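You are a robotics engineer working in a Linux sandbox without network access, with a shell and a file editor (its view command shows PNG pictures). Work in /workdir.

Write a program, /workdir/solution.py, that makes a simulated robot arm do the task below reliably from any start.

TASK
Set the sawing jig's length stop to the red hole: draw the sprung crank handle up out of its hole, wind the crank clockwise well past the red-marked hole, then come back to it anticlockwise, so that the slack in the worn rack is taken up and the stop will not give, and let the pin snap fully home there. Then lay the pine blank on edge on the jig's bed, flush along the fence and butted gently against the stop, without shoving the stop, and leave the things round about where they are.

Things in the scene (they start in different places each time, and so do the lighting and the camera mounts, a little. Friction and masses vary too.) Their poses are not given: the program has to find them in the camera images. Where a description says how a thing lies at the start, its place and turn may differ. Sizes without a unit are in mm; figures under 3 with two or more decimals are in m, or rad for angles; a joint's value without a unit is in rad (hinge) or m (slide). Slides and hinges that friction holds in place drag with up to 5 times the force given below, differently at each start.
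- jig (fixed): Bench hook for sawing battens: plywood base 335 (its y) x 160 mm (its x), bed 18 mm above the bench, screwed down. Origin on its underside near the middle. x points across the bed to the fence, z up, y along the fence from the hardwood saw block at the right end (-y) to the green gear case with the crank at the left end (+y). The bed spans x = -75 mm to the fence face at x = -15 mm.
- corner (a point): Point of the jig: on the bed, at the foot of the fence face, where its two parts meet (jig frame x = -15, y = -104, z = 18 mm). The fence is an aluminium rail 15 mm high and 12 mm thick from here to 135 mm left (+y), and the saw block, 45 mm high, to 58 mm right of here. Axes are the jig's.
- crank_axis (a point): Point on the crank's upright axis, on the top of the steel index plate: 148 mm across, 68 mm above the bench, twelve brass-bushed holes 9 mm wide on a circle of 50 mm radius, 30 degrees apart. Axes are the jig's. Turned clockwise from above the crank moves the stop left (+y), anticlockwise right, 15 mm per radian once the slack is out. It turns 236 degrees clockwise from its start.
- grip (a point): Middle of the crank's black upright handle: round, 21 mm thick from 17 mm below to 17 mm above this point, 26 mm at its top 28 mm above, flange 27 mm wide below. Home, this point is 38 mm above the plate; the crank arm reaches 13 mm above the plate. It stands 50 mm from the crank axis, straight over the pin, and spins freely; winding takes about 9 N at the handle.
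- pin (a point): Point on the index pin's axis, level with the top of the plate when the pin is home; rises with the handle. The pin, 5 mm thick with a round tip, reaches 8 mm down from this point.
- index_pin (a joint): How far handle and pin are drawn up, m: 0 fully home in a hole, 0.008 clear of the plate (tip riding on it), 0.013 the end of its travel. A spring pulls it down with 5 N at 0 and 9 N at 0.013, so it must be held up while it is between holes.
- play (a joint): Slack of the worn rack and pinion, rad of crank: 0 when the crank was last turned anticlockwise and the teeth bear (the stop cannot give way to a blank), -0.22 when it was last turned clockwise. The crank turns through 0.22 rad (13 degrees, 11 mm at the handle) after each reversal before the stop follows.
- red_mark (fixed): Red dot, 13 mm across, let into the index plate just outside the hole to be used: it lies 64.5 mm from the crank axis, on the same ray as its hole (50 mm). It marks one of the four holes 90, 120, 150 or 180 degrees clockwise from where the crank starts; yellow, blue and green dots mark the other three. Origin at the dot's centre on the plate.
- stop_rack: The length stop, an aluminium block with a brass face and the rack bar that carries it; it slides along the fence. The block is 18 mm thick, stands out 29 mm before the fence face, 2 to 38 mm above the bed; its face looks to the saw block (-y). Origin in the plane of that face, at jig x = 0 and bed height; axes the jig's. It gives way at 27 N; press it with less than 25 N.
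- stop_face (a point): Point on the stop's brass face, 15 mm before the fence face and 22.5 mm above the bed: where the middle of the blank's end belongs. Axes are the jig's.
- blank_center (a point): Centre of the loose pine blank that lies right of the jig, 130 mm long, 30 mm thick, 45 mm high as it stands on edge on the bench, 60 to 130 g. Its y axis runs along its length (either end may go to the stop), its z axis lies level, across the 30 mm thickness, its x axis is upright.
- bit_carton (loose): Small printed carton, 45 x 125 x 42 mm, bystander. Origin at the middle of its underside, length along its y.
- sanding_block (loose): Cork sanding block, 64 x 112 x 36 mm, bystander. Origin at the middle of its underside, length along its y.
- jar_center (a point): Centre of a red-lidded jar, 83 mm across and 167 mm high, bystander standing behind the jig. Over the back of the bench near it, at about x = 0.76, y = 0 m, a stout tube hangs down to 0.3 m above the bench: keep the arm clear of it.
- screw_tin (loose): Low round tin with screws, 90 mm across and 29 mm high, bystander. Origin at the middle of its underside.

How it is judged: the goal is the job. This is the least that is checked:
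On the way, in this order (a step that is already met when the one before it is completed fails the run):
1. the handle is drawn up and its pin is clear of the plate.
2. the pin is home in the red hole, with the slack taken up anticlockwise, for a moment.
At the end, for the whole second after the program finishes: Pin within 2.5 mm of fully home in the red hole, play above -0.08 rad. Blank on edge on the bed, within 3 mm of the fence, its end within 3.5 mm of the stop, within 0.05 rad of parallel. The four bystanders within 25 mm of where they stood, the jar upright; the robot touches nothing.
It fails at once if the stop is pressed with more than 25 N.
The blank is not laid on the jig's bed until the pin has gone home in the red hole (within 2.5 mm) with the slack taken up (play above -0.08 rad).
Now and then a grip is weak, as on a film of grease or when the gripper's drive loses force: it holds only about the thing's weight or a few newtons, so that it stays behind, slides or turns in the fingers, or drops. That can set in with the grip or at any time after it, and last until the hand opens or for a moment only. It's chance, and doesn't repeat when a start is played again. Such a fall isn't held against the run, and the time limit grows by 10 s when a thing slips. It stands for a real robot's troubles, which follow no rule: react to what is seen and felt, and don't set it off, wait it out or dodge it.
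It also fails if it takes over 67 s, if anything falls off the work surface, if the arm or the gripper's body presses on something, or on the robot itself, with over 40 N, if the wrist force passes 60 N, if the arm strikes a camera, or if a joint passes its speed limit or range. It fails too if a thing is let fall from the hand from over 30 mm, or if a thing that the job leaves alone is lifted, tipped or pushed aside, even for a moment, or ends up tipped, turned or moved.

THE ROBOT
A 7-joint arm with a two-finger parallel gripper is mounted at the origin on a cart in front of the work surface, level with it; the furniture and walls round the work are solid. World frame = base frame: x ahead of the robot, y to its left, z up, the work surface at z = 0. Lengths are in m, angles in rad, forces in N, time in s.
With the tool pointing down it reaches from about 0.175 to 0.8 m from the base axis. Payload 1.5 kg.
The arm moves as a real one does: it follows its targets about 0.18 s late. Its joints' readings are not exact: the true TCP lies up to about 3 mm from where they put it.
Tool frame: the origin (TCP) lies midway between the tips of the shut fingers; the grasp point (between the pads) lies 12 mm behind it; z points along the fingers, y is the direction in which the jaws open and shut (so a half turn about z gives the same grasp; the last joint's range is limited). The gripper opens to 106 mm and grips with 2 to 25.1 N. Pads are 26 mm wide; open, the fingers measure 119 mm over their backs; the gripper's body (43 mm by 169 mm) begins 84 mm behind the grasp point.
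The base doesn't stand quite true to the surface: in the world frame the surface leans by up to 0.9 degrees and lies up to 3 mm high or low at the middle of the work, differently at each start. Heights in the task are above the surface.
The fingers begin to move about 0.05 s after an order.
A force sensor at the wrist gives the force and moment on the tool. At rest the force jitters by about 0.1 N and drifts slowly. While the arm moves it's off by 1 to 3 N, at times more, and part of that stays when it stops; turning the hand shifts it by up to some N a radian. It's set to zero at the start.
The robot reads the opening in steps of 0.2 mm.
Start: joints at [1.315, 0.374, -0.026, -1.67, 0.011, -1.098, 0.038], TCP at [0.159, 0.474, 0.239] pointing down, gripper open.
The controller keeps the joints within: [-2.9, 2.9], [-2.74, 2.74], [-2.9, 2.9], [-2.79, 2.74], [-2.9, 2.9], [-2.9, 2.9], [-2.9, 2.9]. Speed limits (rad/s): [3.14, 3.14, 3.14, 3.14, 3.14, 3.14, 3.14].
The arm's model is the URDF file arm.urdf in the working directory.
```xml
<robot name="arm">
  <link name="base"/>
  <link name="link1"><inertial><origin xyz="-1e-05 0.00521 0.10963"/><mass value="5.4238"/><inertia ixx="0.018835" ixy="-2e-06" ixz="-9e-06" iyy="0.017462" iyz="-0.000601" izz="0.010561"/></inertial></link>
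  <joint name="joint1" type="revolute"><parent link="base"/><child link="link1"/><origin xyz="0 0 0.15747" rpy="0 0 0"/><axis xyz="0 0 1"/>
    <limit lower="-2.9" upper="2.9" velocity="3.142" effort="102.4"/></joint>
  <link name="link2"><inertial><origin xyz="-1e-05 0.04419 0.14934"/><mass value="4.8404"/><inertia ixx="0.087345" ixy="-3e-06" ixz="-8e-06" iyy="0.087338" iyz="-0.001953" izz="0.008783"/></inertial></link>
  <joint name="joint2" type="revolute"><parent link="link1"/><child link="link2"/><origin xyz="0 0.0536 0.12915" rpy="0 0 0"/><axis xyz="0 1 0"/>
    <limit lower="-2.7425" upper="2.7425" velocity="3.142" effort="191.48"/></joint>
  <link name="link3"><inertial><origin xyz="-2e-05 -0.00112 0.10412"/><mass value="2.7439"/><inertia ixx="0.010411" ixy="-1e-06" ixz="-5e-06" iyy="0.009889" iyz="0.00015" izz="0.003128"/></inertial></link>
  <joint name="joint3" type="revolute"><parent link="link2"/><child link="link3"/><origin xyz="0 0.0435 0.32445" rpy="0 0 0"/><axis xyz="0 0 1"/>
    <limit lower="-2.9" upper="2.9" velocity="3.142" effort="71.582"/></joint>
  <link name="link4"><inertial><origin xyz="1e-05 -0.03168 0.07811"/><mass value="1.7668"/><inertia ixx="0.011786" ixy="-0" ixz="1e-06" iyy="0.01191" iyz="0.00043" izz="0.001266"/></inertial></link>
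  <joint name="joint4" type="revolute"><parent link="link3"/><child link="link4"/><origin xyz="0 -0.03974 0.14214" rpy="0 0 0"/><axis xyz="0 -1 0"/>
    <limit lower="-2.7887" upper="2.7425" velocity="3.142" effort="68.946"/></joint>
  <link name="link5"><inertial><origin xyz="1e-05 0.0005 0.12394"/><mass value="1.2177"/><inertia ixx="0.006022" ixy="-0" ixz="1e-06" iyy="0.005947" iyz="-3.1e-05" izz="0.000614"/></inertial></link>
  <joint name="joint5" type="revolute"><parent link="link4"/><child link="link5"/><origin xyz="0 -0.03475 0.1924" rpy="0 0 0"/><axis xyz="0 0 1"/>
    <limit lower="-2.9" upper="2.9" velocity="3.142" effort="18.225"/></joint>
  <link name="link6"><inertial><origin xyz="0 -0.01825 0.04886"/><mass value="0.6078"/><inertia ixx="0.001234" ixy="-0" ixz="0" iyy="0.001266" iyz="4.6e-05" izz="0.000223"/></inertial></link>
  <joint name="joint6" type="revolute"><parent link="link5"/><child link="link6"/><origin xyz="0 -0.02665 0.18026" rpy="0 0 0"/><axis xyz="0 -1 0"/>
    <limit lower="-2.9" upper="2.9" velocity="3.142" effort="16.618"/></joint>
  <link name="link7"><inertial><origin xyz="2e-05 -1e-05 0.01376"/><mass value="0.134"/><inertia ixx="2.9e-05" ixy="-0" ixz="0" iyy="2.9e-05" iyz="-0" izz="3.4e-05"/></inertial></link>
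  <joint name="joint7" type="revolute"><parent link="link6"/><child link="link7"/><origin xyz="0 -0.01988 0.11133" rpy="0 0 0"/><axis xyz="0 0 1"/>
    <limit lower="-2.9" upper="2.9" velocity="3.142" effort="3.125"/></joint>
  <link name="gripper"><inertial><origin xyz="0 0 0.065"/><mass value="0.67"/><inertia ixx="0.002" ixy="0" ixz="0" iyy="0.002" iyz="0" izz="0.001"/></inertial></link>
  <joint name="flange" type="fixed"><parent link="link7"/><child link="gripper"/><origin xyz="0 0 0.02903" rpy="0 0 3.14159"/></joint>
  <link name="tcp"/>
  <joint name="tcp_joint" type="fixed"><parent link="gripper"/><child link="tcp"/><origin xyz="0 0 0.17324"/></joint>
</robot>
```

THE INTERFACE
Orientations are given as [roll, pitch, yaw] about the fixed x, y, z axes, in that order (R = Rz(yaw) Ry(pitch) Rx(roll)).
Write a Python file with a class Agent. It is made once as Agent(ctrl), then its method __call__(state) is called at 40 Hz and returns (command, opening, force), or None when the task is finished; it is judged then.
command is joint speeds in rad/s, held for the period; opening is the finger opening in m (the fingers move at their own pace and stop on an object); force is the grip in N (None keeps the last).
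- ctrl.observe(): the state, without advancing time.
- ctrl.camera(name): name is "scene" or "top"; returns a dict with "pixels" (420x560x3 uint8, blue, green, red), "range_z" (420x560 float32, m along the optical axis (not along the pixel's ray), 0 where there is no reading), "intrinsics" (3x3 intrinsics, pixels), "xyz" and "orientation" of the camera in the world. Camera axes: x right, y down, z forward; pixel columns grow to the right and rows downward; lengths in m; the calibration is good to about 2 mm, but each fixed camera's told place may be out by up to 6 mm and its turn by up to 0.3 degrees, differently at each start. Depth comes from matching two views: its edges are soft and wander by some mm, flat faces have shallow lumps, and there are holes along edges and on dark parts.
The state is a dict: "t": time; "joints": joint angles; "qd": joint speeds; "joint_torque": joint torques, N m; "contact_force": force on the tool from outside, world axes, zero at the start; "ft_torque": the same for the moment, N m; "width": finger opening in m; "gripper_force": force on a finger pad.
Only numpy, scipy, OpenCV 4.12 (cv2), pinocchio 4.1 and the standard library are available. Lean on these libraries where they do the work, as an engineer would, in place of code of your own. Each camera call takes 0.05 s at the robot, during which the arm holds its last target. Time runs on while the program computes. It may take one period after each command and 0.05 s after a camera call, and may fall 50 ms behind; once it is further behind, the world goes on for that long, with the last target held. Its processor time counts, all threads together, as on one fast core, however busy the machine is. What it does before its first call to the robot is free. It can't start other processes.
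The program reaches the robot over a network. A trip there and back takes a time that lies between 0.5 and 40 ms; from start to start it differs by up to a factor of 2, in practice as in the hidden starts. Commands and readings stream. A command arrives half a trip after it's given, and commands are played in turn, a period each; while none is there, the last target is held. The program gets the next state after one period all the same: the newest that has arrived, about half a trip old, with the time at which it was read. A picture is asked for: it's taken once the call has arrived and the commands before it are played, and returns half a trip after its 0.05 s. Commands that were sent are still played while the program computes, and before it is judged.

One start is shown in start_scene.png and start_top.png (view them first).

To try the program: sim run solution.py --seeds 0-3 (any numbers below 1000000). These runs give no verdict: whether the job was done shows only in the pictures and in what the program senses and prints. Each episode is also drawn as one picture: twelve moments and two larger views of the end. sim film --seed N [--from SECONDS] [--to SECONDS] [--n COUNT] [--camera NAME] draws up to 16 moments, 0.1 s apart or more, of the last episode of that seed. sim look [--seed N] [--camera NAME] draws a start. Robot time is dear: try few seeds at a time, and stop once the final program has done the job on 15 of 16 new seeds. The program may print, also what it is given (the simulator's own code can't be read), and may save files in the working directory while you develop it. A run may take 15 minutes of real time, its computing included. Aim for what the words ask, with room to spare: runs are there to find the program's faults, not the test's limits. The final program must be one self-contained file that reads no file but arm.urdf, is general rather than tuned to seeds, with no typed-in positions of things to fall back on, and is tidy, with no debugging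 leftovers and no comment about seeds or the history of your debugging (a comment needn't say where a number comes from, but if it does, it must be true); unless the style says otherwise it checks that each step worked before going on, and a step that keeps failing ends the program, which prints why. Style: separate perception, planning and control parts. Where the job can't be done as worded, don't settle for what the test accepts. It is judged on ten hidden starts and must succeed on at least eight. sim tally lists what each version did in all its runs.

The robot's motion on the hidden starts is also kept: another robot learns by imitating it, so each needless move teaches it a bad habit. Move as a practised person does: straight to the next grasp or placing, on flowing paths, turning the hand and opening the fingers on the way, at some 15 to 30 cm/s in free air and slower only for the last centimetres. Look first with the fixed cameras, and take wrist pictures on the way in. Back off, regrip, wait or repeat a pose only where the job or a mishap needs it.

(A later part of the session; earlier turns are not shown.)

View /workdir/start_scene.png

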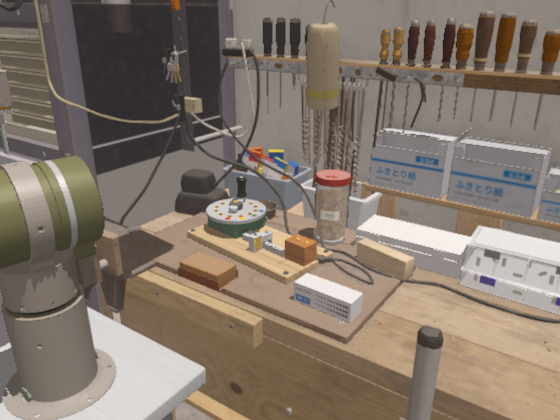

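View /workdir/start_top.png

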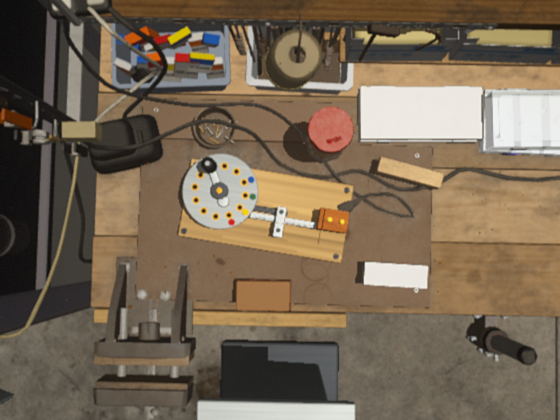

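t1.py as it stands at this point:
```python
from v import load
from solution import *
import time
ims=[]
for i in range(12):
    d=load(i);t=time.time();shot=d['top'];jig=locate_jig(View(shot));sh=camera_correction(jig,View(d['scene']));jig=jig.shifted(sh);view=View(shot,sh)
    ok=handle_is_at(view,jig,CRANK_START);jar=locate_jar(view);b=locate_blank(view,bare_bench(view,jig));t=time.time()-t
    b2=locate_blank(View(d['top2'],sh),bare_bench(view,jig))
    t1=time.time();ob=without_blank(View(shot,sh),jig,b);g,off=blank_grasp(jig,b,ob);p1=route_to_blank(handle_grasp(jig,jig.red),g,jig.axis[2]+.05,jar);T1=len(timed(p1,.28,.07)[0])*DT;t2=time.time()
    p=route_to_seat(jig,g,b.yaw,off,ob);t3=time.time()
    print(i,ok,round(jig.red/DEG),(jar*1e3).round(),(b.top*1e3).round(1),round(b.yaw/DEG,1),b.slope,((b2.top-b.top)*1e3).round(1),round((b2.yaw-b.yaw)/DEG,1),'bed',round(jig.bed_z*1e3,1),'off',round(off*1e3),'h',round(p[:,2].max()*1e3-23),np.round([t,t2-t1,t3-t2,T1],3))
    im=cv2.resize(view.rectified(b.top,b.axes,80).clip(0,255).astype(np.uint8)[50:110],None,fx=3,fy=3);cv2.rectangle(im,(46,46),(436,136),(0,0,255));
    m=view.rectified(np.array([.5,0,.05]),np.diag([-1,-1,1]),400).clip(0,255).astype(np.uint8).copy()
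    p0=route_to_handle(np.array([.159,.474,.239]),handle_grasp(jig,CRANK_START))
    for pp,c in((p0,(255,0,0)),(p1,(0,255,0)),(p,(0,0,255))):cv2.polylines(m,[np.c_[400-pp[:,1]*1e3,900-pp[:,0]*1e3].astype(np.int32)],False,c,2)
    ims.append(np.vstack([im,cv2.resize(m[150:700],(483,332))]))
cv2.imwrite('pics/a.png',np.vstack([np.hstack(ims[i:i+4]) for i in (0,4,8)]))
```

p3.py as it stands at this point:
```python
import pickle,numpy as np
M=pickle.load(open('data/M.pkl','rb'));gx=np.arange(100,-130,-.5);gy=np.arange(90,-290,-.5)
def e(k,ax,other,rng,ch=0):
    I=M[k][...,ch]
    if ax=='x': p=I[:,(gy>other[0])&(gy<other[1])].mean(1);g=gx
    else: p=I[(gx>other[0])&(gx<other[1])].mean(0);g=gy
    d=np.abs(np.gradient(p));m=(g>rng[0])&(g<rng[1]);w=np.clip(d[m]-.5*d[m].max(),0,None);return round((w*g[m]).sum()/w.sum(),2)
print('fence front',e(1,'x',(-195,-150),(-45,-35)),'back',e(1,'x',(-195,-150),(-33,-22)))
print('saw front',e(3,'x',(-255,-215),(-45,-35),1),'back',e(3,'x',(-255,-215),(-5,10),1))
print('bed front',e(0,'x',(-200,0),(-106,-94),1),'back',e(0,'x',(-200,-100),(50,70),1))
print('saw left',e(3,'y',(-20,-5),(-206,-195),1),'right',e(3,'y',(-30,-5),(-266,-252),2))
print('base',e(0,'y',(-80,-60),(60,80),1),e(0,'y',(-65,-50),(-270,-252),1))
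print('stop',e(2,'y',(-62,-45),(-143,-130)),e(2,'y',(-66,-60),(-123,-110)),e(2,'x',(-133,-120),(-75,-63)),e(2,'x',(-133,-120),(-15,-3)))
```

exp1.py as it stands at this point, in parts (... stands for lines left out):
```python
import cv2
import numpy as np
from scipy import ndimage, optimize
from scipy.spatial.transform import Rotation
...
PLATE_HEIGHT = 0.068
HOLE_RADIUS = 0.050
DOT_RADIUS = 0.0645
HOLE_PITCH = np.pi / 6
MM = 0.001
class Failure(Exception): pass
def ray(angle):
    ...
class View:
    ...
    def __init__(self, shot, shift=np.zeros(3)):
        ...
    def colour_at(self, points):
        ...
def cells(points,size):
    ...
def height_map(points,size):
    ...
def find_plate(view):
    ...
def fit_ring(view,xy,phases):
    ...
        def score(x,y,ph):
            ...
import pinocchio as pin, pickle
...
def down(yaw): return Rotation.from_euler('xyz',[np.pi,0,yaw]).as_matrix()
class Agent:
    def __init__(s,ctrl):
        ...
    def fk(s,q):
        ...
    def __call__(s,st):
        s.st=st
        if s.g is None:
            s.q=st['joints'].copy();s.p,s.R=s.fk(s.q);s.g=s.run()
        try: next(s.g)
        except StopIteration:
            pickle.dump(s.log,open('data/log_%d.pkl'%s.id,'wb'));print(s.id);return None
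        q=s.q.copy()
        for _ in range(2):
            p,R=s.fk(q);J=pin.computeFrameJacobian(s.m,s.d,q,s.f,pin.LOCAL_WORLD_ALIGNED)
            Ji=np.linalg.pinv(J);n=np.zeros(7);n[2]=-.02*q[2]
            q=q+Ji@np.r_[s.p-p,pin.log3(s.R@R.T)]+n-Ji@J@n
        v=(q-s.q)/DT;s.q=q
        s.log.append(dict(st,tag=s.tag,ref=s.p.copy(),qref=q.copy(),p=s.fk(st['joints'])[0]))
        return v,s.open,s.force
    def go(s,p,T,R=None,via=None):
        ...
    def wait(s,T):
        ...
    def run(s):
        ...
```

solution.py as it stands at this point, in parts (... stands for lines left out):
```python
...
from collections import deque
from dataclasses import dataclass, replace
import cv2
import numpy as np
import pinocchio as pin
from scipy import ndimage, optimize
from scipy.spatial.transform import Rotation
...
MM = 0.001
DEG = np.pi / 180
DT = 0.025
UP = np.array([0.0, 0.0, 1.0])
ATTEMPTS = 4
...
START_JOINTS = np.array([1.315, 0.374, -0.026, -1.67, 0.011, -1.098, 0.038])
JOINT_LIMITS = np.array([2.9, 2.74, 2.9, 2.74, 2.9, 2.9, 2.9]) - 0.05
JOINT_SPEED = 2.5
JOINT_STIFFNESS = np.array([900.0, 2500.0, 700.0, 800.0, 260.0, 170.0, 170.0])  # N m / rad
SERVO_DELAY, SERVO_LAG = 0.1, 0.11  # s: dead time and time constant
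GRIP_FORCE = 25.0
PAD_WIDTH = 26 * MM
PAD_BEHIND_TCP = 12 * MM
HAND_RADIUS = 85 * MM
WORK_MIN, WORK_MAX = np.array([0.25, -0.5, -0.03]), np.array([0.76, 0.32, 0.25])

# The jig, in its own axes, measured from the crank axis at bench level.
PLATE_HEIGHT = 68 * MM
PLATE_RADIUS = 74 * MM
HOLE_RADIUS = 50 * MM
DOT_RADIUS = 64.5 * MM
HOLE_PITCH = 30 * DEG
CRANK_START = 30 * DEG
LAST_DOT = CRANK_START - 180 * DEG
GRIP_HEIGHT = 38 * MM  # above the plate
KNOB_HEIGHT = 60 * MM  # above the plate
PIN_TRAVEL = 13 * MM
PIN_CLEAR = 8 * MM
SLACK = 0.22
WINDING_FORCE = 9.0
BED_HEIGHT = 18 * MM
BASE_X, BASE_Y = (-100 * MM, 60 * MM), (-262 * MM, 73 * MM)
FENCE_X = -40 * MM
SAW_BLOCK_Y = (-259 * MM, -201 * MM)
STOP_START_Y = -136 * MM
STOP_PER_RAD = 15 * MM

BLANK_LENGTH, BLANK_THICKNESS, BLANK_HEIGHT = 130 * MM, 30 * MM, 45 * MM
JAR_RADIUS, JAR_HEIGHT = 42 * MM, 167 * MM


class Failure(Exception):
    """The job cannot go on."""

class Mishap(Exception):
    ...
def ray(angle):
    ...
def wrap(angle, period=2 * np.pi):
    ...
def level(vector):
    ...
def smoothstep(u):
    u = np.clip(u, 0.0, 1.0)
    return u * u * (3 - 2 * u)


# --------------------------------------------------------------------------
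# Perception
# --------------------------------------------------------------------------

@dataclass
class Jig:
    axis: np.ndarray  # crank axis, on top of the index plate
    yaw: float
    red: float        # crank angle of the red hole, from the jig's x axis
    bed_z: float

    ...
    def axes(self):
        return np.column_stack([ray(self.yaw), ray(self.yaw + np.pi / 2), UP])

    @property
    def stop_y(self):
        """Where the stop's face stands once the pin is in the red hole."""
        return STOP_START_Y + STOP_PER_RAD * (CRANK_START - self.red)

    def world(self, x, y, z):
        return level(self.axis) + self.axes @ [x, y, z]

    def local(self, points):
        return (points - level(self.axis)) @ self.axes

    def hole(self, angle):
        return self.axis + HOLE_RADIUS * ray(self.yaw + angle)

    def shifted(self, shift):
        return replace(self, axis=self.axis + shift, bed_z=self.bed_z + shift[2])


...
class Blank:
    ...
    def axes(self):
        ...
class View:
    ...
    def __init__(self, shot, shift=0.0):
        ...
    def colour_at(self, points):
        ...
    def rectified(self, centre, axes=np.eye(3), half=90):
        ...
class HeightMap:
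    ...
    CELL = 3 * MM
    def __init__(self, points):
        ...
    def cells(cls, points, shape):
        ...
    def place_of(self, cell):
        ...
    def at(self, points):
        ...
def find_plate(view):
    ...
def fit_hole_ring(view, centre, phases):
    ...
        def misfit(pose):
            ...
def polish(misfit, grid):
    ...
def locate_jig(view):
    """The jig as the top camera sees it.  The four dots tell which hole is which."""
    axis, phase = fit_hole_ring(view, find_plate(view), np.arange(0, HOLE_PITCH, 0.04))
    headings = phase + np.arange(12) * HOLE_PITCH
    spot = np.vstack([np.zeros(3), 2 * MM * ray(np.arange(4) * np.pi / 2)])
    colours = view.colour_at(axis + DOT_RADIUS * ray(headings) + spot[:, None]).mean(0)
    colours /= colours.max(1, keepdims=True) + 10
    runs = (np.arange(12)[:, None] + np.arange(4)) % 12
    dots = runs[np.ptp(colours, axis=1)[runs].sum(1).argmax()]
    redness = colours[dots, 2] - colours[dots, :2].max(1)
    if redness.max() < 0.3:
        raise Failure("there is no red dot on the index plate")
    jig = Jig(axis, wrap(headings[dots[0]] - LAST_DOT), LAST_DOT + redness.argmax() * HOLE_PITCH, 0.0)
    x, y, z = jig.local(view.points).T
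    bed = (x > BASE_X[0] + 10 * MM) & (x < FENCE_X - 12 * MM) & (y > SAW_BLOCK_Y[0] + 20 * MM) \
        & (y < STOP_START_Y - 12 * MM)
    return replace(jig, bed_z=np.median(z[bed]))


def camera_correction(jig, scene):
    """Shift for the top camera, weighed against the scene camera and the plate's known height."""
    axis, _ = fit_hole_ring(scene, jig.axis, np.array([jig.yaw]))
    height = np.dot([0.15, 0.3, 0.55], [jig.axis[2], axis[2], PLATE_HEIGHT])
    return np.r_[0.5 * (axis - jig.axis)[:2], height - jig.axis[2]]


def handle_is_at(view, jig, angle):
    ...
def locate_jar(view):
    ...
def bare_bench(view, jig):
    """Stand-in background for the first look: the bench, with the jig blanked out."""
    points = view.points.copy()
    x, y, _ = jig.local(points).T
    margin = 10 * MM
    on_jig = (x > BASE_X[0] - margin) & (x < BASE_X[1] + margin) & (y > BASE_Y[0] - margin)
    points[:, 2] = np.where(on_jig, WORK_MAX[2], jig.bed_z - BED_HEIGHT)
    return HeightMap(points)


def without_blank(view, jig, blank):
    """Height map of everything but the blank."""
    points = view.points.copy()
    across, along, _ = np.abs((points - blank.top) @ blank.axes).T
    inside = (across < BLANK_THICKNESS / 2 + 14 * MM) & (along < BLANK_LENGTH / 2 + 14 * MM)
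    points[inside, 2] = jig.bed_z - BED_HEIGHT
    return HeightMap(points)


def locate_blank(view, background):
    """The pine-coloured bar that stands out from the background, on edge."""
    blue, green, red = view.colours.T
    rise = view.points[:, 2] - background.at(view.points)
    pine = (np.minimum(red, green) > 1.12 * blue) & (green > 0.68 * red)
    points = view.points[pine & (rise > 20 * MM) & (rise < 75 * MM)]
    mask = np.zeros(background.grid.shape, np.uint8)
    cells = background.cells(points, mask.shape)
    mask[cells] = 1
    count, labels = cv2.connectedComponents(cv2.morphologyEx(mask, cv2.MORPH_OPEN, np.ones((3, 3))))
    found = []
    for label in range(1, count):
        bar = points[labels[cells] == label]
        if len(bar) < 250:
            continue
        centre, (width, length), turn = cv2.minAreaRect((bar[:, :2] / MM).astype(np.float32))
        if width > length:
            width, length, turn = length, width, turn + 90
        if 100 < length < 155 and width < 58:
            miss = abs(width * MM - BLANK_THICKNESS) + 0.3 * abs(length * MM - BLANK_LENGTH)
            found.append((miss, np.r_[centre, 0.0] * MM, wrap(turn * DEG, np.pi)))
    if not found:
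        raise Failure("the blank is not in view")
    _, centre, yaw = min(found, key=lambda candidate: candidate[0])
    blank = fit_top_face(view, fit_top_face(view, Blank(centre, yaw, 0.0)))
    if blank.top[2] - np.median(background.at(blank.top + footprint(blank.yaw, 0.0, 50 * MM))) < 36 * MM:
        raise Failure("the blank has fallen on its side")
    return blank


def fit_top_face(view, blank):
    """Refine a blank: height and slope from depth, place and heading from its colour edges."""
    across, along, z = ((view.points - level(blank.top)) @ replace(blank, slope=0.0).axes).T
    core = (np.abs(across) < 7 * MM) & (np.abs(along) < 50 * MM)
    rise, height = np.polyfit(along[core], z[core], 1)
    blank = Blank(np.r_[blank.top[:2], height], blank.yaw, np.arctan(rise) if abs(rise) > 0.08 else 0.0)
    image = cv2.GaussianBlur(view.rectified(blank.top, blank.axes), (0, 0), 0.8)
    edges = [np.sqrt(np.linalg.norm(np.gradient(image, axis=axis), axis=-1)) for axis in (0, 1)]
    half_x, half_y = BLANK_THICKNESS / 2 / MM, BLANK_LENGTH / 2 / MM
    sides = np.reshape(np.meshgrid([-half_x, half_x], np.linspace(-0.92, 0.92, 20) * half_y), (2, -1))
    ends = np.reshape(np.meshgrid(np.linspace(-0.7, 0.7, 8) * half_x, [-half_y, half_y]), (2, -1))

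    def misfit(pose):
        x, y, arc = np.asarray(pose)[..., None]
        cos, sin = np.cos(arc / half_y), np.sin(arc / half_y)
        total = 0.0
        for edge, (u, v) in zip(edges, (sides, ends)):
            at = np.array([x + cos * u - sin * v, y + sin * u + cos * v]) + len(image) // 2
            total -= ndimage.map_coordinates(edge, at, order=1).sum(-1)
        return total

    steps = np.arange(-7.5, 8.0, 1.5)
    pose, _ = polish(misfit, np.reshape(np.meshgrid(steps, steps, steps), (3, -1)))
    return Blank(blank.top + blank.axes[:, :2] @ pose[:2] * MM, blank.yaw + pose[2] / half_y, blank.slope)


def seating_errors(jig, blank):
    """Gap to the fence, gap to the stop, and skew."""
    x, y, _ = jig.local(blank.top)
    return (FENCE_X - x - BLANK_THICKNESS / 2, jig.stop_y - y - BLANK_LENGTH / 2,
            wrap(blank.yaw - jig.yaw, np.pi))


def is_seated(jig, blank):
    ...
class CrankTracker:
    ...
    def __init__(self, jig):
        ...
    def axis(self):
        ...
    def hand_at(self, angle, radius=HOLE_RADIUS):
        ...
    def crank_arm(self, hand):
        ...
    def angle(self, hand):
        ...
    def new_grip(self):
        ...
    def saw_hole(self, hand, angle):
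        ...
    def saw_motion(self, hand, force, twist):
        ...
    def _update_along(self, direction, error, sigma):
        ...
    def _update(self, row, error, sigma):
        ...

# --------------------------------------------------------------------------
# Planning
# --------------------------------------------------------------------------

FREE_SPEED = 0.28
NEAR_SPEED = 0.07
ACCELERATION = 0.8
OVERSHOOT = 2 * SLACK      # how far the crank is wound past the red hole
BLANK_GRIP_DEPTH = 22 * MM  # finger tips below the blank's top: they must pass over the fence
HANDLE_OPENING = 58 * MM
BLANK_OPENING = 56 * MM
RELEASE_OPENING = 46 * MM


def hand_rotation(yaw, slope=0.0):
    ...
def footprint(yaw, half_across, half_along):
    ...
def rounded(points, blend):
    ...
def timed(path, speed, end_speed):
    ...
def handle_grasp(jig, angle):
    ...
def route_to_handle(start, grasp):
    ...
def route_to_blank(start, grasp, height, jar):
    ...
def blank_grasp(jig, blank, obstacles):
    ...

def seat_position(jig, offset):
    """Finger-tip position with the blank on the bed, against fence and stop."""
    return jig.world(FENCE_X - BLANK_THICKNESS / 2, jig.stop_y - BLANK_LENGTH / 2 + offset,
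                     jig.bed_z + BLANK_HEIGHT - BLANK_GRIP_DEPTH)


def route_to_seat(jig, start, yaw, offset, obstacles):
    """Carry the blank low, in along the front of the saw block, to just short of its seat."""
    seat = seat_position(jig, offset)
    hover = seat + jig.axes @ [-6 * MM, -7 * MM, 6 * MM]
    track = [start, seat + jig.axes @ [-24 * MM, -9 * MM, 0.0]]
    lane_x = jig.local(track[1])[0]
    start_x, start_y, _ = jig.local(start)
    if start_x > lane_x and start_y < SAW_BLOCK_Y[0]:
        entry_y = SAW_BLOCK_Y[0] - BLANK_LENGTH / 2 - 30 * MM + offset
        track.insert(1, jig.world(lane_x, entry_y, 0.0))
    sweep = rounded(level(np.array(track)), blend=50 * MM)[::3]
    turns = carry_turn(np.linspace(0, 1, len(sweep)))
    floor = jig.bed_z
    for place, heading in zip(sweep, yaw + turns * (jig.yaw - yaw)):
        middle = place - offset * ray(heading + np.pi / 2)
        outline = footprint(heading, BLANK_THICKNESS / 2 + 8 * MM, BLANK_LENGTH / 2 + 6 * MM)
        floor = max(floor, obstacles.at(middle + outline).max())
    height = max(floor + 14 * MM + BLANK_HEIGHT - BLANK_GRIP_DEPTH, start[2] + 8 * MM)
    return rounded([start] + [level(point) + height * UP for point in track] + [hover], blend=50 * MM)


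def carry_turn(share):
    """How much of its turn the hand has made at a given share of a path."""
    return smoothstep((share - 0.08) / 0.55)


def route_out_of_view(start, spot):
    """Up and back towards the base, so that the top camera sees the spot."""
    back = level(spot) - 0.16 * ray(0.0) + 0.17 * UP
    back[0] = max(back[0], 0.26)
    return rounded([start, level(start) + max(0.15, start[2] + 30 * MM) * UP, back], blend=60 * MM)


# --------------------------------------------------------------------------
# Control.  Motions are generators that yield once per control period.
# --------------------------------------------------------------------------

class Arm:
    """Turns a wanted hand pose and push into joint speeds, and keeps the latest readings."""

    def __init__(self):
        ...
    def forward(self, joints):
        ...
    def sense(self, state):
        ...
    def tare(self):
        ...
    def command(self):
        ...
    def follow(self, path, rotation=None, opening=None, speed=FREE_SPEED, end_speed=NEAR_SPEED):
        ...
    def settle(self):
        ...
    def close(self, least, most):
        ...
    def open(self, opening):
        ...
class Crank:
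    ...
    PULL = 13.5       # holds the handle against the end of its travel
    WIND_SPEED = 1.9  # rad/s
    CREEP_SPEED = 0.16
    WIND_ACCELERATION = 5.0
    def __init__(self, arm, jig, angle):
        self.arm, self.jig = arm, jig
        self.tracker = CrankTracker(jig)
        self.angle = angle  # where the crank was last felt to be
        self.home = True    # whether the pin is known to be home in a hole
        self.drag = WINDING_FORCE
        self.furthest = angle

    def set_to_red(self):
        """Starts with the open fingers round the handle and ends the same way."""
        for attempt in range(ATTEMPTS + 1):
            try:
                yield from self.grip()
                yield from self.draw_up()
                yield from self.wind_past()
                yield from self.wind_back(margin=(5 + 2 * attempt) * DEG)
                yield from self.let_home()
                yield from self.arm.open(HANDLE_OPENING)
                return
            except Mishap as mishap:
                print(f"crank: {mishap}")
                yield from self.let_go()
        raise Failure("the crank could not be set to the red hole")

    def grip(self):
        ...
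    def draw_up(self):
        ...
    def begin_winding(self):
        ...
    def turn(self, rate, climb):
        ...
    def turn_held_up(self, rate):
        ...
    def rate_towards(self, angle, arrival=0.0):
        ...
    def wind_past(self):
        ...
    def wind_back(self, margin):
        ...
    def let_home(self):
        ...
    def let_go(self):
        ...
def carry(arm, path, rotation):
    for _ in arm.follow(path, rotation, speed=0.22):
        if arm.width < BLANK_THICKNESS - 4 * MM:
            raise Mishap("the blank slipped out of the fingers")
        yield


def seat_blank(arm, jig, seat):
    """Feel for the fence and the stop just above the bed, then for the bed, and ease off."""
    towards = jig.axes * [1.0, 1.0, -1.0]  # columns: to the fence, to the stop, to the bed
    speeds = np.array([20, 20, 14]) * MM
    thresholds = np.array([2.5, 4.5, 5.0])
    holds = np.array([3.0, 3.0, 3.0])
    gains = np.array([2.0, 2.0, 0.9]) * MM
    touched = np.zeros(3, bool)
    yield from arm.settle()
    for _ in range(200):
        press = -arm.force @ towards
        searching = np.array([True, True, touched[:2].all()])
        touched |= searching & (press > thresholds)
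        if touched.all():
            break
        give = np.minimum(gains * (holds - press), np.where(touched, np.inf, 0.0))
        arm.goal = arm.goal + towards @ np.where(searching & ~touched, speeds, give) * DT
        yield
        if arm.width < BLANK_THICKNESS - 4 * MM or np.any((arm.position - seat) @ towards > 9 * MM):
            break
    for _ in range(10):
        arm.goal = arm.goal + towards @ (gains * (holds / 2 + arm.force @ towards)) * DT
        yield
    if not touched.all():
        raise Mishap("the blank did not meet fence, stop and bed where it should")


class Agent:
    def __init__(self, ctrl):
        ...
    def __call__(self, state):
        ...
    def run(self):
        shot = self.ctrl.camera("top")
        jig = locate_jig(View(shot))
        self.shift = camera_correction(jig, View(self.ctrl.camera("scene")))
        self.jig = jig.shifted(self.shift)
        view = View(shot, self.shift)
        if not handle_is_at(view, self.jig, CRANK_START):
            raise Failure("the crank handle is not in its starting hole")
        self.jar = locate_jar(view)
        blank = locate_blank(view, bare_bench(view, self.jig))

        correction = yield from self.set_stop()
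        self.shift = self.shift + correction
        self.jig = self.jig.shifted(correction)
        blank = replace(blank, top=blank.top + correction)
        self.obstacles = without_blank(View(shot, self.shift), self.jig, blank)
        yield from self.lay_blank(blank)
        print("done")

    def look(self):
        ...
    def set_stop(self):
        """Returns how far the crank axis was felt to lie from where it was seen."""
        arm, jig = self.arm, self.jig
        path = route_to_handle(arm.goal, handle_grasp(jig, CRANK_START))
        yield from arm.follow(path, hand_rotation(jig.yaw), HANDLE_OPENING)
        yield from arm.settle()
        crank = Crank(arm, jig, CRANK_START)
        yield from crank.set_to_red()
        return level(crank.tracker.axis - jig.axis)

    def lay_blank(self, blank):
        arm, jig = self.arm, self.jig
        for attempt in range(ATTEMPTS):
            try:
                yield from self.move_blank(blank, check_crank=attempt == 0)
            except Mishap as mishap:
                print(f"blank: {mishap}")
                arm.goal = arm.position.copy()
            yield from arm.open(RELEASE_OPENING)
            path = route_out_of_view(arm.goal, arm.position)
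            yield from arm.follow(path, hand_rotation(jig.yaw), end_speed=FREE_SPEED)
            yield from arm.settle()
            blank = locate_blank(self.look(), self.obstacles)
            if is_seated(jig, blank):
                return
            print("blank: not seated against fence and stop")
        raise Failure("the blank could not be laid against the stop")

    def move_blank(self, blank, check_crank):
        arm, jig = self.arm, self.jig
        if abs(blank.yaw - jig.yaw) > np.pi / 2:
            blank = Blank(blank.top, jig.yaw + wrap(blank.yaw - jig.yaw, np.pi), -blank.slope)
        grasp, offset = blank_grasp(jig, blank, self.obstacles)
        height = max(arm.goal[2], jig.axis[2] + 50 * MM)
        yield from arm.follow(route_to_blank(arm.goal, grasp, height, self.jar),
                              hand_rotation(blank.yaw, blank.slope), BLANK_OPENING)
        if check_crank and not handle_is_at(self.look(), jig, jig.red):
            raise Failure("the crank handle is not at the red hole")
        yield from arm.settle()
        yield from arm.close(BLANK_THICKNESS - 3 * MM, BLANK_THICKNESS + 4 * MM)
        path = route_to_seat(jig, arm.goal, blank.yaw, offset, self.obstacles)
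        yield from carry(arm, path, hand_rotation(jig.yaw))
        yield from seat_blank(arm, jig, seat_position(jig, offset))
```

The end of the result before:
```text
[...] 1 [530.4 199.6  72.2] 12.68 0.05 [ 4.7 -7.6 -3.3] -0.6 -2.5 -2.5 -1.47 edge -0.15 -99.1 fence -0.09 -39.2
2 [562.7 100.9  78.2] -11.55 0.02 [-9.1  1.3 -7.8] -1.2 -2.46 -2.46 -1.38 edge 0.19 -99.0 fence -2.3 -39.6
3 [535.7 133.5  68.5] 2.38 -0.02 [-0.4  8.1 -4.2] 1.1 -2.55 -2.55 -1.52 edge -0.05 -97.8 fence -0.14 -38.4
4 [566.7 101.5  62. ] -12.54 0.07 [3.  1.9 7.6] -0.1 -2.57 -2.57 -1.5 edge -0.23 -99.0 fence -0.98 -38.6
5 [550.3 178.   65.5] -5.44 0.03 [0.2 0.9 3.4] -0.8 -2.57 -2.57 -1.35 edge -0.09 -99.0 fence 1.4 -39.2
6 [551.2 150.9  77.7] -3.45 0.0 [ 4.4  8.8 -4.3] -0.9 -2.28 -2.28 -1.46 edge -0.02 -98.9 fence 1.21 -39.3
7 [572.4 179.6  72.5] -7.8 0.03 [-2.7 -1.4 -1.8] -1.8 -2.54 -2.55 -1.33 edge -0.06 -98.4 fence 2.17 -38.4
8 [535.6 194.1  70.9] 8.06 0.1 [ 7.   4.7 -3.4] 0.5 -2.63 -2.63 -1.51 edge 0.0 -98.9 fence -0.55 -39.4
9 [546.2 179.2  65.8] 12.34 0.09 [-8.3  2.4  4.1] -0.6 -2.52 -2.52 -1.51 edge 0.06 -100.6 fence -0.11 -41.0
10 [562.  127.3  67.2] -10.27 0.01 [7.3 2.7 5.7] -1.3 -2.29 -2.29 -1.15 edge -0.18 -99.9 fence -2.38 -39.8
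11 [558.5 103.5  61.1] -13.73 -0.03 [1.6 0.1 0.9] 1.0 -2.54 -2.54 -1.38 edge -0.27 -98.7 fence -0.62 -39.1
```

```bash
cd /workdir; python3 - <<'E'
s=open('solution.py').read()
def R(a,b,n=1):
    global s
    assert s.count(a)>=1,a
    s=s.replace(a,b)
R('''    bed_z: float
''','''    lean: np.ndarray  # gradient of the bench's height
''')
R('''    def world(self, x, y, z):
        return level(self.axis) + self.axes @ [x, y, z]

    def local(self, points):
        return (points - level(self.axis)) @ self.axes
''','''    def bench_z(self, points):
        return self.axis[2] - PLATE_HEIGHT + (points - self.axis) @ self.lean

    def world(self, x, y, height):
        point = level(self.axis) + self.axes @ [x, y, 0.0]
        return point + (self.bench_z(point) + height) * UP

    def local(self, points):
        """Jig x and y of world points."""
        return ((points - self.axis) @ self.axes[:, :2]).T
''')
R("return self.axis + HOLE_RADIUS * ray(self.yaw + angle)\n\n    def shifted","return self.axis + HOLE_RADIUS * ray(self.yaw + angle)\n\n    def shifted")
R(", bed_z=self.bed_z + shift[2])",")")
a=s.index("    jig = Jig(axis, wrap(");b=s.index("def camera_correction")
s=s[:a]+'''    lean, height = fit_bench(view, axis)
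    return Jig(level(axis) + (height + PLATE_HEIGHT) * UP, wrap(headings[dots[0]] - LAST_DOT),
               LAST_DOT + redness.argmax() * HOLE_PITCH, lean)


def fit_bench(view, axis):
    """Gradient of the bare bench, and its height under the crank axis."""
    heights = HeightMap(view.points)
    bare = ndimage.binary_erosion(np.abs(heights.grid - axis[2] + PLATE_HEIGHT) < 11 * MM, iterations=4)
    points = view.points[bare[heights.cells(view.points, bare.shape)]][::5]
    terms = np.c_[(points - axis)[:, :2], np.ones(len(points))]
    plane = optimize.least_squares(lambda p: terms @ p - points[:, 2], [0.0, 0.0, axis[2] - PLATE_HEIGHT],
                                   loss="cauchy", f_scale=2 * MM).x
    return np.r_[plane[:2], 0.0], plane[2]


'''+s[b:]
R("x, y, _ = jig.local(points).T","x, y = jig.local(points)")
R("WORK_MAX[2], jig.bed_z - BED_HEIGHT)","WORK_MAX[2], jig.bench_z(points))")
R("points[inside, 2] = jig.bed_z - BED_HEIGHT","points[inside, 2] = jig.bench_z(blank.top)")
R("x, y, _ = jig.local(blank.top)","x, y = jig.local(blank.top)")
R("start_x, start_y, _ = jig.local","start_x, start_y = jig.local")
R("jig.bed_z + BLANK_HEIGHT - BLANK_GRIP_DEPTH)","BED_HEIGHT + BLANK_HEIGHT - BLANK_GRIP_DEPTH)")
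R("floor = jig.bed_z\n","floor = jig.bench_z(seat) + BED_HEIGHT\n")
R("def locate_blank(view, background):","def locate_blank(view, jig, background):")
R("locate_blank(view, bare_bench","locate_blank(view, self.jig, bare_bench")
R("locate_blank(self.look(), self","locate_blank(self.look(), jig, self")
a=s.index("    blank = fit_top_face(view, fit_top");b=s.index("    image = cv2.GaussianBlur(view.rectified(blank.top")
s=s[:a]+'''    blank = Blank(centre, yaw, 0.0)
    for _ in range(2):
        blank = fit_outline(view, fit_resting_height(view, jig, blank))
    if blank.top[2] - np.median(background.at(blank.top + footprint(blank.yaw, 0.0, 50 * MM))) < 36 * MM:
        raise Failure("the blank has fallen on its side")
    return blank


def fit_resting_height(view, jig, blank):
    """Height and slope of the blank's top.  Depth is lumpy, so a level rest is taken where one fits."""
    across, along, z = ((view.points - level(blank.top)) @ replace(blank, slope=0.0).axes).T
    core = (np.abs(across) < 7 * MM) & (np.abs(along) < 50 * MM)
    if core.sum() < 50:
        raise Failure("the blank is hidden")
    rise, height = np.polyfit(along[core], z[core], 1)
    if abs(rise) < 0.12:
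        rise = 0.0
        rests = jig.bench_z(blank.top) + BLANK_HEIGHT + np.array([0.0, BED_HEIGHT])
        height = next((rest for rest in rests if abs(rest - height) < 8 * MM), height)
    return Blank(np.r_[blank.top[:2], height], blank.yaw, np.arctan(rise))


def fit_outline(view, blank):
    """Place and heading of the blank from the colour edges round its top face."""
'''+s[b:]
open('solution.py','w').write(s)
s=open('t1.py').read()
s=s.replace("locate_blank(view,bare","locate_blank(view,jig,bare").replace("sh),bare_bench","sh),jig,bare_bench").replace("'bed',round(jig.bed_z*1e3,1)","'lean',(jig.lean[:2]/DEG).round(2),round(jig.axis[2]*1e3,1),round(sh[2]*1e3,1)")
s+='''
import pickle
gx=np.arange(100,-130,-.5)*MM;gy=np.arange(90,-290,-.5)*MM;M=[]
for i in range(12):
    v=View(load(i)['top']);j=locate_jig(v);X=level(j.axis)+gx[:,None,None]*j.axes[:,0]+gy[None,:,None]*j.axes[:,1]
    M.append([v.colour_at(X+(j.bench_z(X)+z)[...,None]*UP) for z in (.018,.033,.056,.063)])
pickle.dump(np.mean(M,0),open('data/M.pkl','wb'))
'''
open('t1.py','w').write(s)
E
python3 t1.py && python3 p3.py
```

View /workdir/pics/a.png

```text
0 True -90 [ 684. -106.    0.] [ 435.5 -265.3   46.8] -21.9 0.0 [ 0. -0. -0.] 0.1 lean [-0.33  0.37] 71.5 -4.0 off 1 h 67 [0.196 0.026 0.005 2.15 ]
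1 True -60 [ 680. -110.    0.] [ 428.2 -264.7   46.9] -12.5 0.0 [ 0.  -0.1 -0. ] 0.0 lean [-0.98  0.09] 68.8 -3.0 off 6 h 71 [0.145 0.022 0.009 2.425]
2 True -90 [675. -55.   0.] [ 630.5 -252.8   44.2] 0.5 0.0 [0.3 0.4 0. ] 0.0 lean [0.49 0.59] 70.2 -7.7 off 1 h 66 [0.143 0.022 0.006 2.1  ]
3 True -90 [669. -87.   0.] [ 461.5 -258.8   43.2] 27.1 0.0 [ 0.1 -0.1  0. ] 0.1 lean [ 0.84 -0.03] 67.1 -2.4 off 1 h 64 [0.142 0.022 0.003 2.125]
4 True -60 [677. -85.   0.] [ 619.2 -266.7   45.8] 25.2 0.0 [-0.2 -0.3  0. ] -0.3 lean [-0.17 -0.23] 67.4 6.4 off 6 h 70 [0.148 0.023 0.005 2.125]
5 True -120 [ 685. -103.    0.] [ 460.7 -249.1   39.7] -16.3 0.0 [-0.1 -0.1 -0. ] 0.0 lean [-0.11  0.7 ] 67.8 2.8 off 1 h 63 [0.141 0.022 0.004 2.275]
6 True -120 [684. -93.   0.] [ 613.1 -267.6   46.9] -21.5 0.0 [ 0. -0. -0.] -0.0 lean [-0.39  0.09] 71.0 -6.0 off 1 h 71 [0.144 0.022 0.005 2.325]
7 True -120 [ 679. -110.    0.] [ 504.6 -234.8   41. ] -9.2 0.0 [-0.   0.2  0. ] -0.0 lean [0.85 0.63] 69.6 -3.4 off 1 h 68 [0.139 0.022 0.004 2.225]
8 True -120 [ 686. -107.    0.] [ 458.8 -251.9   46.6] -20.1 0.0 [ 0.3  0.7 -0. ] -0.5 lean [-0.13 -0.17] 68.1 -1.6 off 1 h 67 [0.172 0.03  0.005 2.3  ]
9 True -60 [691. -85.   0.] [ 625.7 -255.2   46.6] 6.7 0.0 [-0.1 -0.   0. ] -0.1 lean [-0.11 -0.22] 68.1 3.3 off 6 h 70 [0.17  0.02  0.003 2.375]
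10 True -90 [673. -74.   0.] [ 617.2 -241.9   42.2] 20.0 0.0 [0.1 0.3 0. ] 0.2 lean [-0.61  0.56] 69.4 2.1 off 1 h 68 [0.171 0.022 0.006 2.15 ]
11 True -120 [ 671. -105.    0.] [ 464.9 -257.4   42.7] -16.8 0.0 [-0.3 -0.2 -0. ] -0.3 lean [ 0.52 -0.23] 65.1 4.4 off 1 h 66 [0.149 0.024 0.005 2.05 ]
fence front -39.31 back -27.67
saw front -41.62 back 2.31
bed front -99.12 back 59.03
saw left -197.24 right -256.13
base 74.24 -258.52
stop -133.26 -115.66 -68.68 -9.21
```

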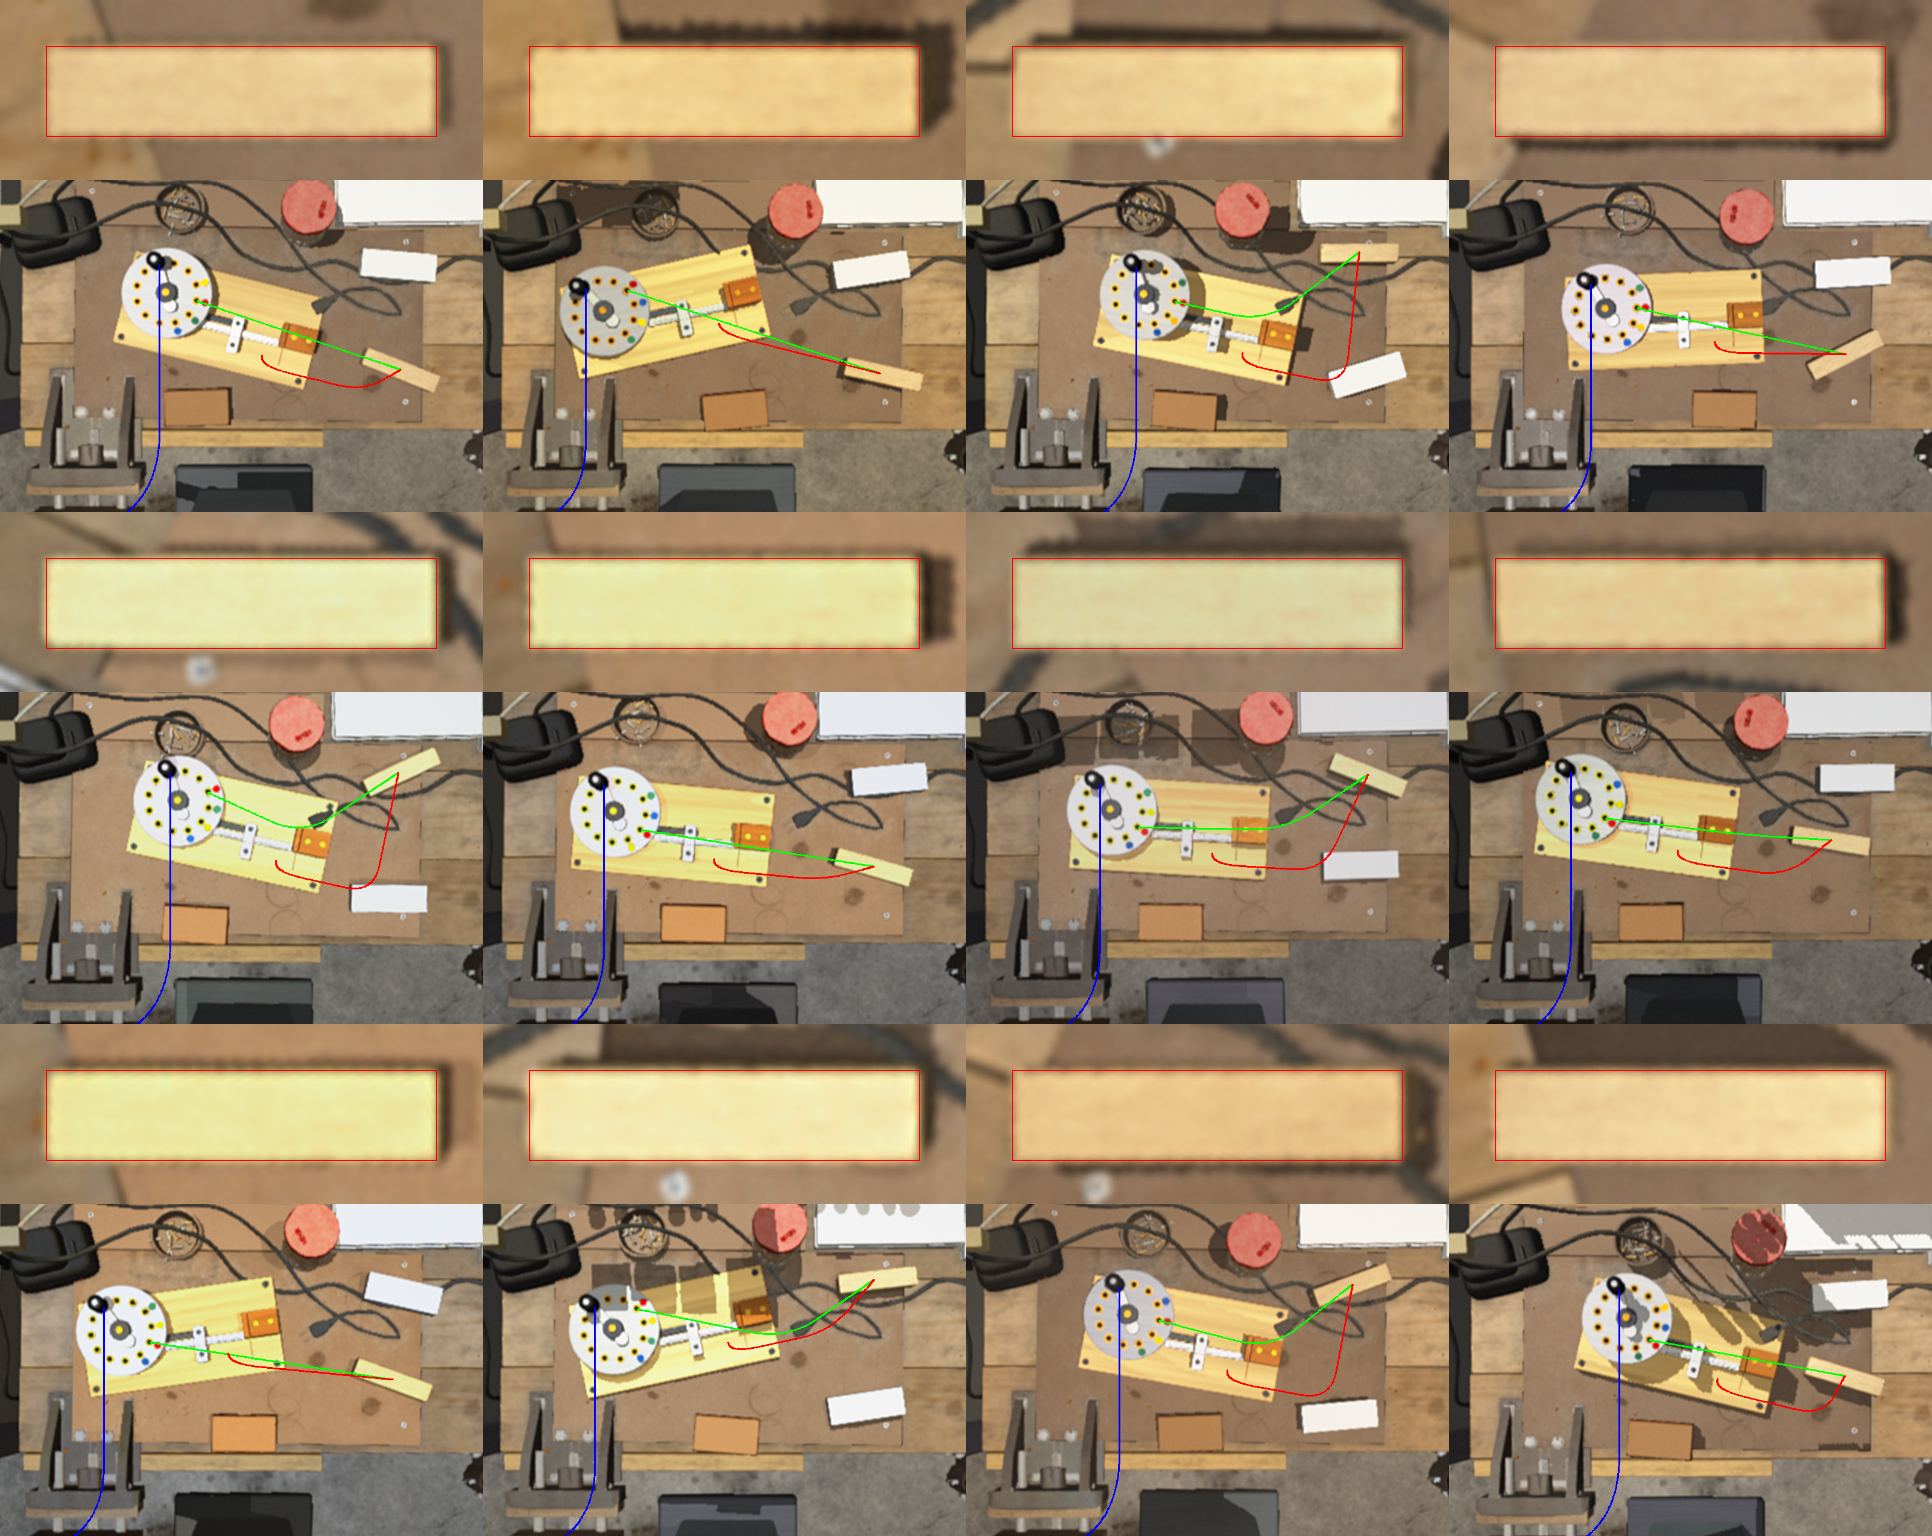

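```bash
cd /workdir; python3 - <<'E'
s=open('solution.py').read()
def R(a,b,n=1):
    global s
    assert s.count(a)>=1,a
    s=s.replace(a,b)
R("(-262 * MM, 73 * MM)","(-260 * MM, 75 * MM)");R("(-259 * MM, -201 * MM)","(-256 * MM, -198 * MM)");R("STOP_START_Y = -136","STOP_START_Y = -133");R("FENCE_X = -40 * MM","FENCE_X = -39.5 * MM")
R("STOP_PER_RAD = 15 * MM\n","STOP_PER_RAD = 15 * MM\nSTOP_X, STOP_THICKNESS, STOP_HEIGHT = (-69 * MM, -9 * MM), 18 * MM, 56 * MM\n")
a=s.index("def without_blank");b=s.index("def locate_blank")
s=s[:a]+'''def fixed_obstacles(view, jig, blank):
    """Height map of the first picture, less the two things that get moved: blank and stop."""
    points = view.points.copy()
    across, along, _ = np.abs((points - blank.top) @ blank.axes).T
    margin = 14 * MM
    on_blank = (across < BLANK_THICKNESS / 2 + margin) & (along < BLANK_LENGTH / 2 + margin)
    points[on_blank, 2] = jig.bench_z(blank.top)
    on_stop = over_stop(jig, points, STOP_START_Y, margin)
    points[on_stop, 2] = jig.bench_z(points[on_stop]) + BED_HEIGHT
    return HeightMap(points)


def over_stop(jig, points, face_y, margin):
    x, y = jig.local(points)
    return (x > STOP_X[0] - margin) & (x < STOP_X[1] + margin) \\
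        & (y > face_y - margin) & (y < face_y + STOP_THICKNESS + margin)


'''+s[b:]
R("without_blank(","fixed_obstacles(")
a=s.index("def route_to_seat");b=s.index("def carry_turn")
s=s[:a]+'''def route_to_seat(jig, start, yaw, offset, obstacles):
    """Carry the blank to just short of its seat, over the saw block or round it, short and low."""
    seat = seat_position(jig, offset)
    hover = seat + jig.axes @ [-6 * MM, -7 * MM, 6 * MM]
    if np.linalg.norm(start - seat) < 12 * MM:
        return rounded([start, start + 5 * MM * UP, hover], blend=5 * MM)
    front = seat + jig.axes @ [-24 * MM, -10 * MM, 0.0]
    entry = jig.world(jig.local(front)[0], SAW_BLOCK_Y[0] - BLANK_LENGTH / 2 - 25 * MM + offset, 0.0)
    routes = []
    for track in ([start, front], [start, entry, front]):
        track = level(np.array(track))
        sweep = rounded(track, CARRY_BLEND)
        height = max(carry_height(jig, sweep[::3], yaw, offset, obstacles), start[2] + 8 * MM)
        cost = np.linalg.norm(np.diff(sweep, axis=0), axis=1).sum() + 2.5 * height
        routes.append((cost, [start, *(track + height * UP), hover]))
    return rounded(min(routes, key=lambda route: route[0])[1], CARRY_BLEND)


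def carry_height(jig, sweep, yaw, offset, obstacles):
    """Finger-tip height at which the blank and the hand's body clear everything along a level track."""
    hang = BLANK_HEIGHT - BLANK_GRIP_DEPTH
    bench = jig.bench_z(sweep[-1])
    height = bench + BED_HEIGHT + hang
    for place, turn in zip(sweep, carry_turn(np.linspace(0, 1, len(sweep)))):
        heading = yaw + turn * (jig.yaw - yaw)
        middle = place - offset * ray(heading + np.pi / 2)
        blank = middle + footprint(heading, BLANK_THICKNESS / 2 + 8 * MM, BLANK_LENGTH / 2 + 6 * MM)
        body = place + footprint(heading, HAND_RADIUS + 10 * MM, 32 * MM)
        height = max(height, obstacles.at(blank).max() + hang, obstacles.at(body).max() - BODY_BEHIND_TCP)
        if over_stop(jig, blank, jig.stop_y, 0.0).any():
            height = max(height, bench + STOP_HEIGHT + hang)
    return height + 14 * MM


'''+s[b:]
R("HAND_RADIUS = 85 * MM\n","BODY_BEHIND_TCP = 96 * MM\nHAND_RADIUS = 85 * MM\n")
R("ACCELERATION = 0.8\n","ACCELERATION = 0.8\nCARRY_BLEND = 40 * MM\n")
open('solution.py','w').write(s)
E
sed -i 's/without_blank/fixed_obstacles/' t1.py; python3 t1.py | cut -d' ' -f1,2,3,16-
cat > hooks.py <<'E'

import pickle as _pk, time as _tm, os as _os
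class _Ctrl:
    def __init__(s,c): s.c=c;s.shots=[]
    def camera(s,n):
        r=s.c.camera(n);s.shots.append((n,r));return r
_A=Agent
def _stack(g):
    o=[]
    while g is not None and hasattr(g,'gi_code'):
        o.append(g);g=g.gi_yieldfrom
    return o
_se=seating_errors
def seating_errors(j,b):
    r=_se(j,b);print('  seen gaps mm/deg',round(r[0]*1e3,1),round(r[1]*1e3,1),round(r[2]/DEG,2));return r
class Agent(_A):
    def __init__(s,c):
        super().__init__(_Ctrl(c));s.L=[];s.notes=set()
    def __call__(s,st):
        r=super().__call__(st);a=s.arm;G=_stack(s.job)
        names=[g.gi_code.co_name for g in G];tag=[n for n in names if not n.startswith('turn')][-1]
        l=dict(st,tag=tag,ref=a.goal.copy(),p=a.position.copy(),F=a.force.copy(),push=a.push.copy())
        for g in G:
            if g.gi_code.co_name=='set_to_red':
                c=g.gi_frame.f_locals['self'];s.crank=c
                l.update(angle=c.angle,wanted=getattr(c,'wanted',c.angle),drag=c.drag,state=c.tracker.state.copy(),top=getattr(c,'top',np.nan))
            if g.gi_code.co_name=='seat_blank':
                l.update(seat=g.gi_frame.f_locals['seat'],touched=g.gi_frame.f_locals['touched'].copy())
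        if hasattr(s,'jig'):l['jig']=(s.jig.axis,s.jig.yaw,s.jig.red)
        s.L.append(l)
        k=int(s.ctrl.shots[0][1]['xyz'][0]*1e5)
        if len(s.L)==1:print('  id',k,'red',round(s.jig.red/DEG) if hasattr(s,'jig') else None)
        if r is None:
            _pk.dump(s.L,open('data/log_%d.pkl'%k,'wb'));_pk.dump(s.ctrl.shots,open('data/shots_%d.pkl'%k,'wb'))
            H=[l for l in s.L if l['tag']=='let_home'];S=[l for l in s.L if 'seat' in l]
            if H:
                h=H[-1];c=s.crank;print('  crank: end %.1f past %.1f drop %.1f drag %.1f corr'%((c.angle-c.jig.red)/DEG,(c.jig.red-c.furthest)/DEG,(h['top']-h['p'][2])*1e3,c.drag),((c.tracker.state-np.r_[c.jig.axis[:2],0])*1e3).round(1))
            if S:print('  seat: off',((S[-1]['p']-S[-1]['seat'])@s.jig.axes*1e3).round(1),'peak F',np.abs(np.array([l['F'] for l in S])@s.jig.axes).max(0).round(1))
        return r
E
cat > go.sh <<'E'
cat solution.py hooks.py $2 > dev.py; sim run dev.py --seeds $1 | grep -v drawn
E
bash go.sh 0-1
```

```text
0 True -90 46.8] -21.9 0.0 [ 0. -0. -0.] 0.1 lean [-0.33  0.37] 71.5 -4.0 off 1 h 43 [0.186 0.03  0.033 2.15 ]
1 True -60 46.9] -12.5 0.0 [ 0.  -0.1 -0. ] 0.0 lean [-0.98  0.09] 68.8 -3.0 off 6 h 39 [0.159 0.023 0.02  2.425]
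2 True -90 0.0 [0.3 0.4 0. ] 0.0 lean [0.49 0.59] 70.2 -7.7 off 1 h 85 [0.184 0.021 0.017 2.1  ]
3 True -90 0.0 [ 0.1 -0.1  0. ] 0.1 lean [ 0.84 -0.03] 67.1 -2.4 off 1 h 35 [0.136 0.021 0.012 2.125]
4 True -60 0.0 [-0.2 -0.3  0. ] -0.3 lean [-0.17 -0.23] 67.4 6.4 off 6 h 82 [0.161 0.025 0.019 2.125]
5 True -120 39.7] -16.3 0.0 [-0.1 -0.1 -0. ] 0.0 lean [-0.11  0.7 ] 67.8 2.8 off 1 h 33 [0.163 0.027 0.022 2.275]
6 True -120 0.0 [ 0. -0. -0.] -0.0 lean [-0.39  0.09] 71.0 -6.0 off 1 h 87 [0.159 0.025 0.027 2.325]
7 True -120 41. ] -9.2 0.0 [-0.   0.2  0. ] -0.0 lean [0.85 0.63] 69.6 -3.4 off 1 h 37 [0.162 0.027 0.034 2.225]
8 True -120 46.6] -20.1 0.0 [ 0.3  0.7 -0. ] -0.5 lean [-0.13 -0.17] 68.1 -1.6 off 1 h 37 [0.142 0.021 0.017 2.3  ]
9 True -60 0.0 [-0.1 -0.   0. ] -0.1 lean [-0.11 -0.22] 68.1 3.3 off 6 h 41 [0.188 0.021 0.014 2.375]
10 True -90 0.0 [0.1 0.3 0. ] 0.2 lean [-0.61  0.56] 69.4 2.1 off 1 h 78 [0.154 0.026 0.024 2.15 ]
11 True -120 42.7] -16.8 0.0 [-0.3 -0.2 -0. ] -0.3 lean [ 0.52 -0.23] 65.1 4.4 off 1 h 34 [0.154 0.024 0.02  2.05 ]
seed 0: ran (18.18 s)
  peaks (forces smoothed over 0.04 s; joint_speed as a share of its limit): {'wrist_N': 24.08, 'joint_speed': 0.35}
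  printed:
      id 46519 red -90
      seen gaps mm/deg -0.3 0.3 -0.72
    done
      crank: end 2.9 past 23.2 drop 13.3 drag 7.1 corr [-2.1  4.6  2.6]
      seat: off [ 0.  -0.6  1.4] peak F [ 8.6  8.4 17.1]
seed 1: ran (18.11 s)
  peaks (forces smoothed over 0.04 s; joint_speed as a share of its limit): {'wrist_N': 26.03, 'joint_speed': 0.45}
  printed:
      id 48196 red -60
      seen gaps mm/deg -0.7 -1.0 -0.37
    done
      crank: end 1.9 past 23.6 drop 13.3 drag 8.1 corr [ 0.7 -0.9 -0.8]
      seat: off [0.3 1.5 0.3] peak F [ 7.3  7.3 15. ]
2 run
```

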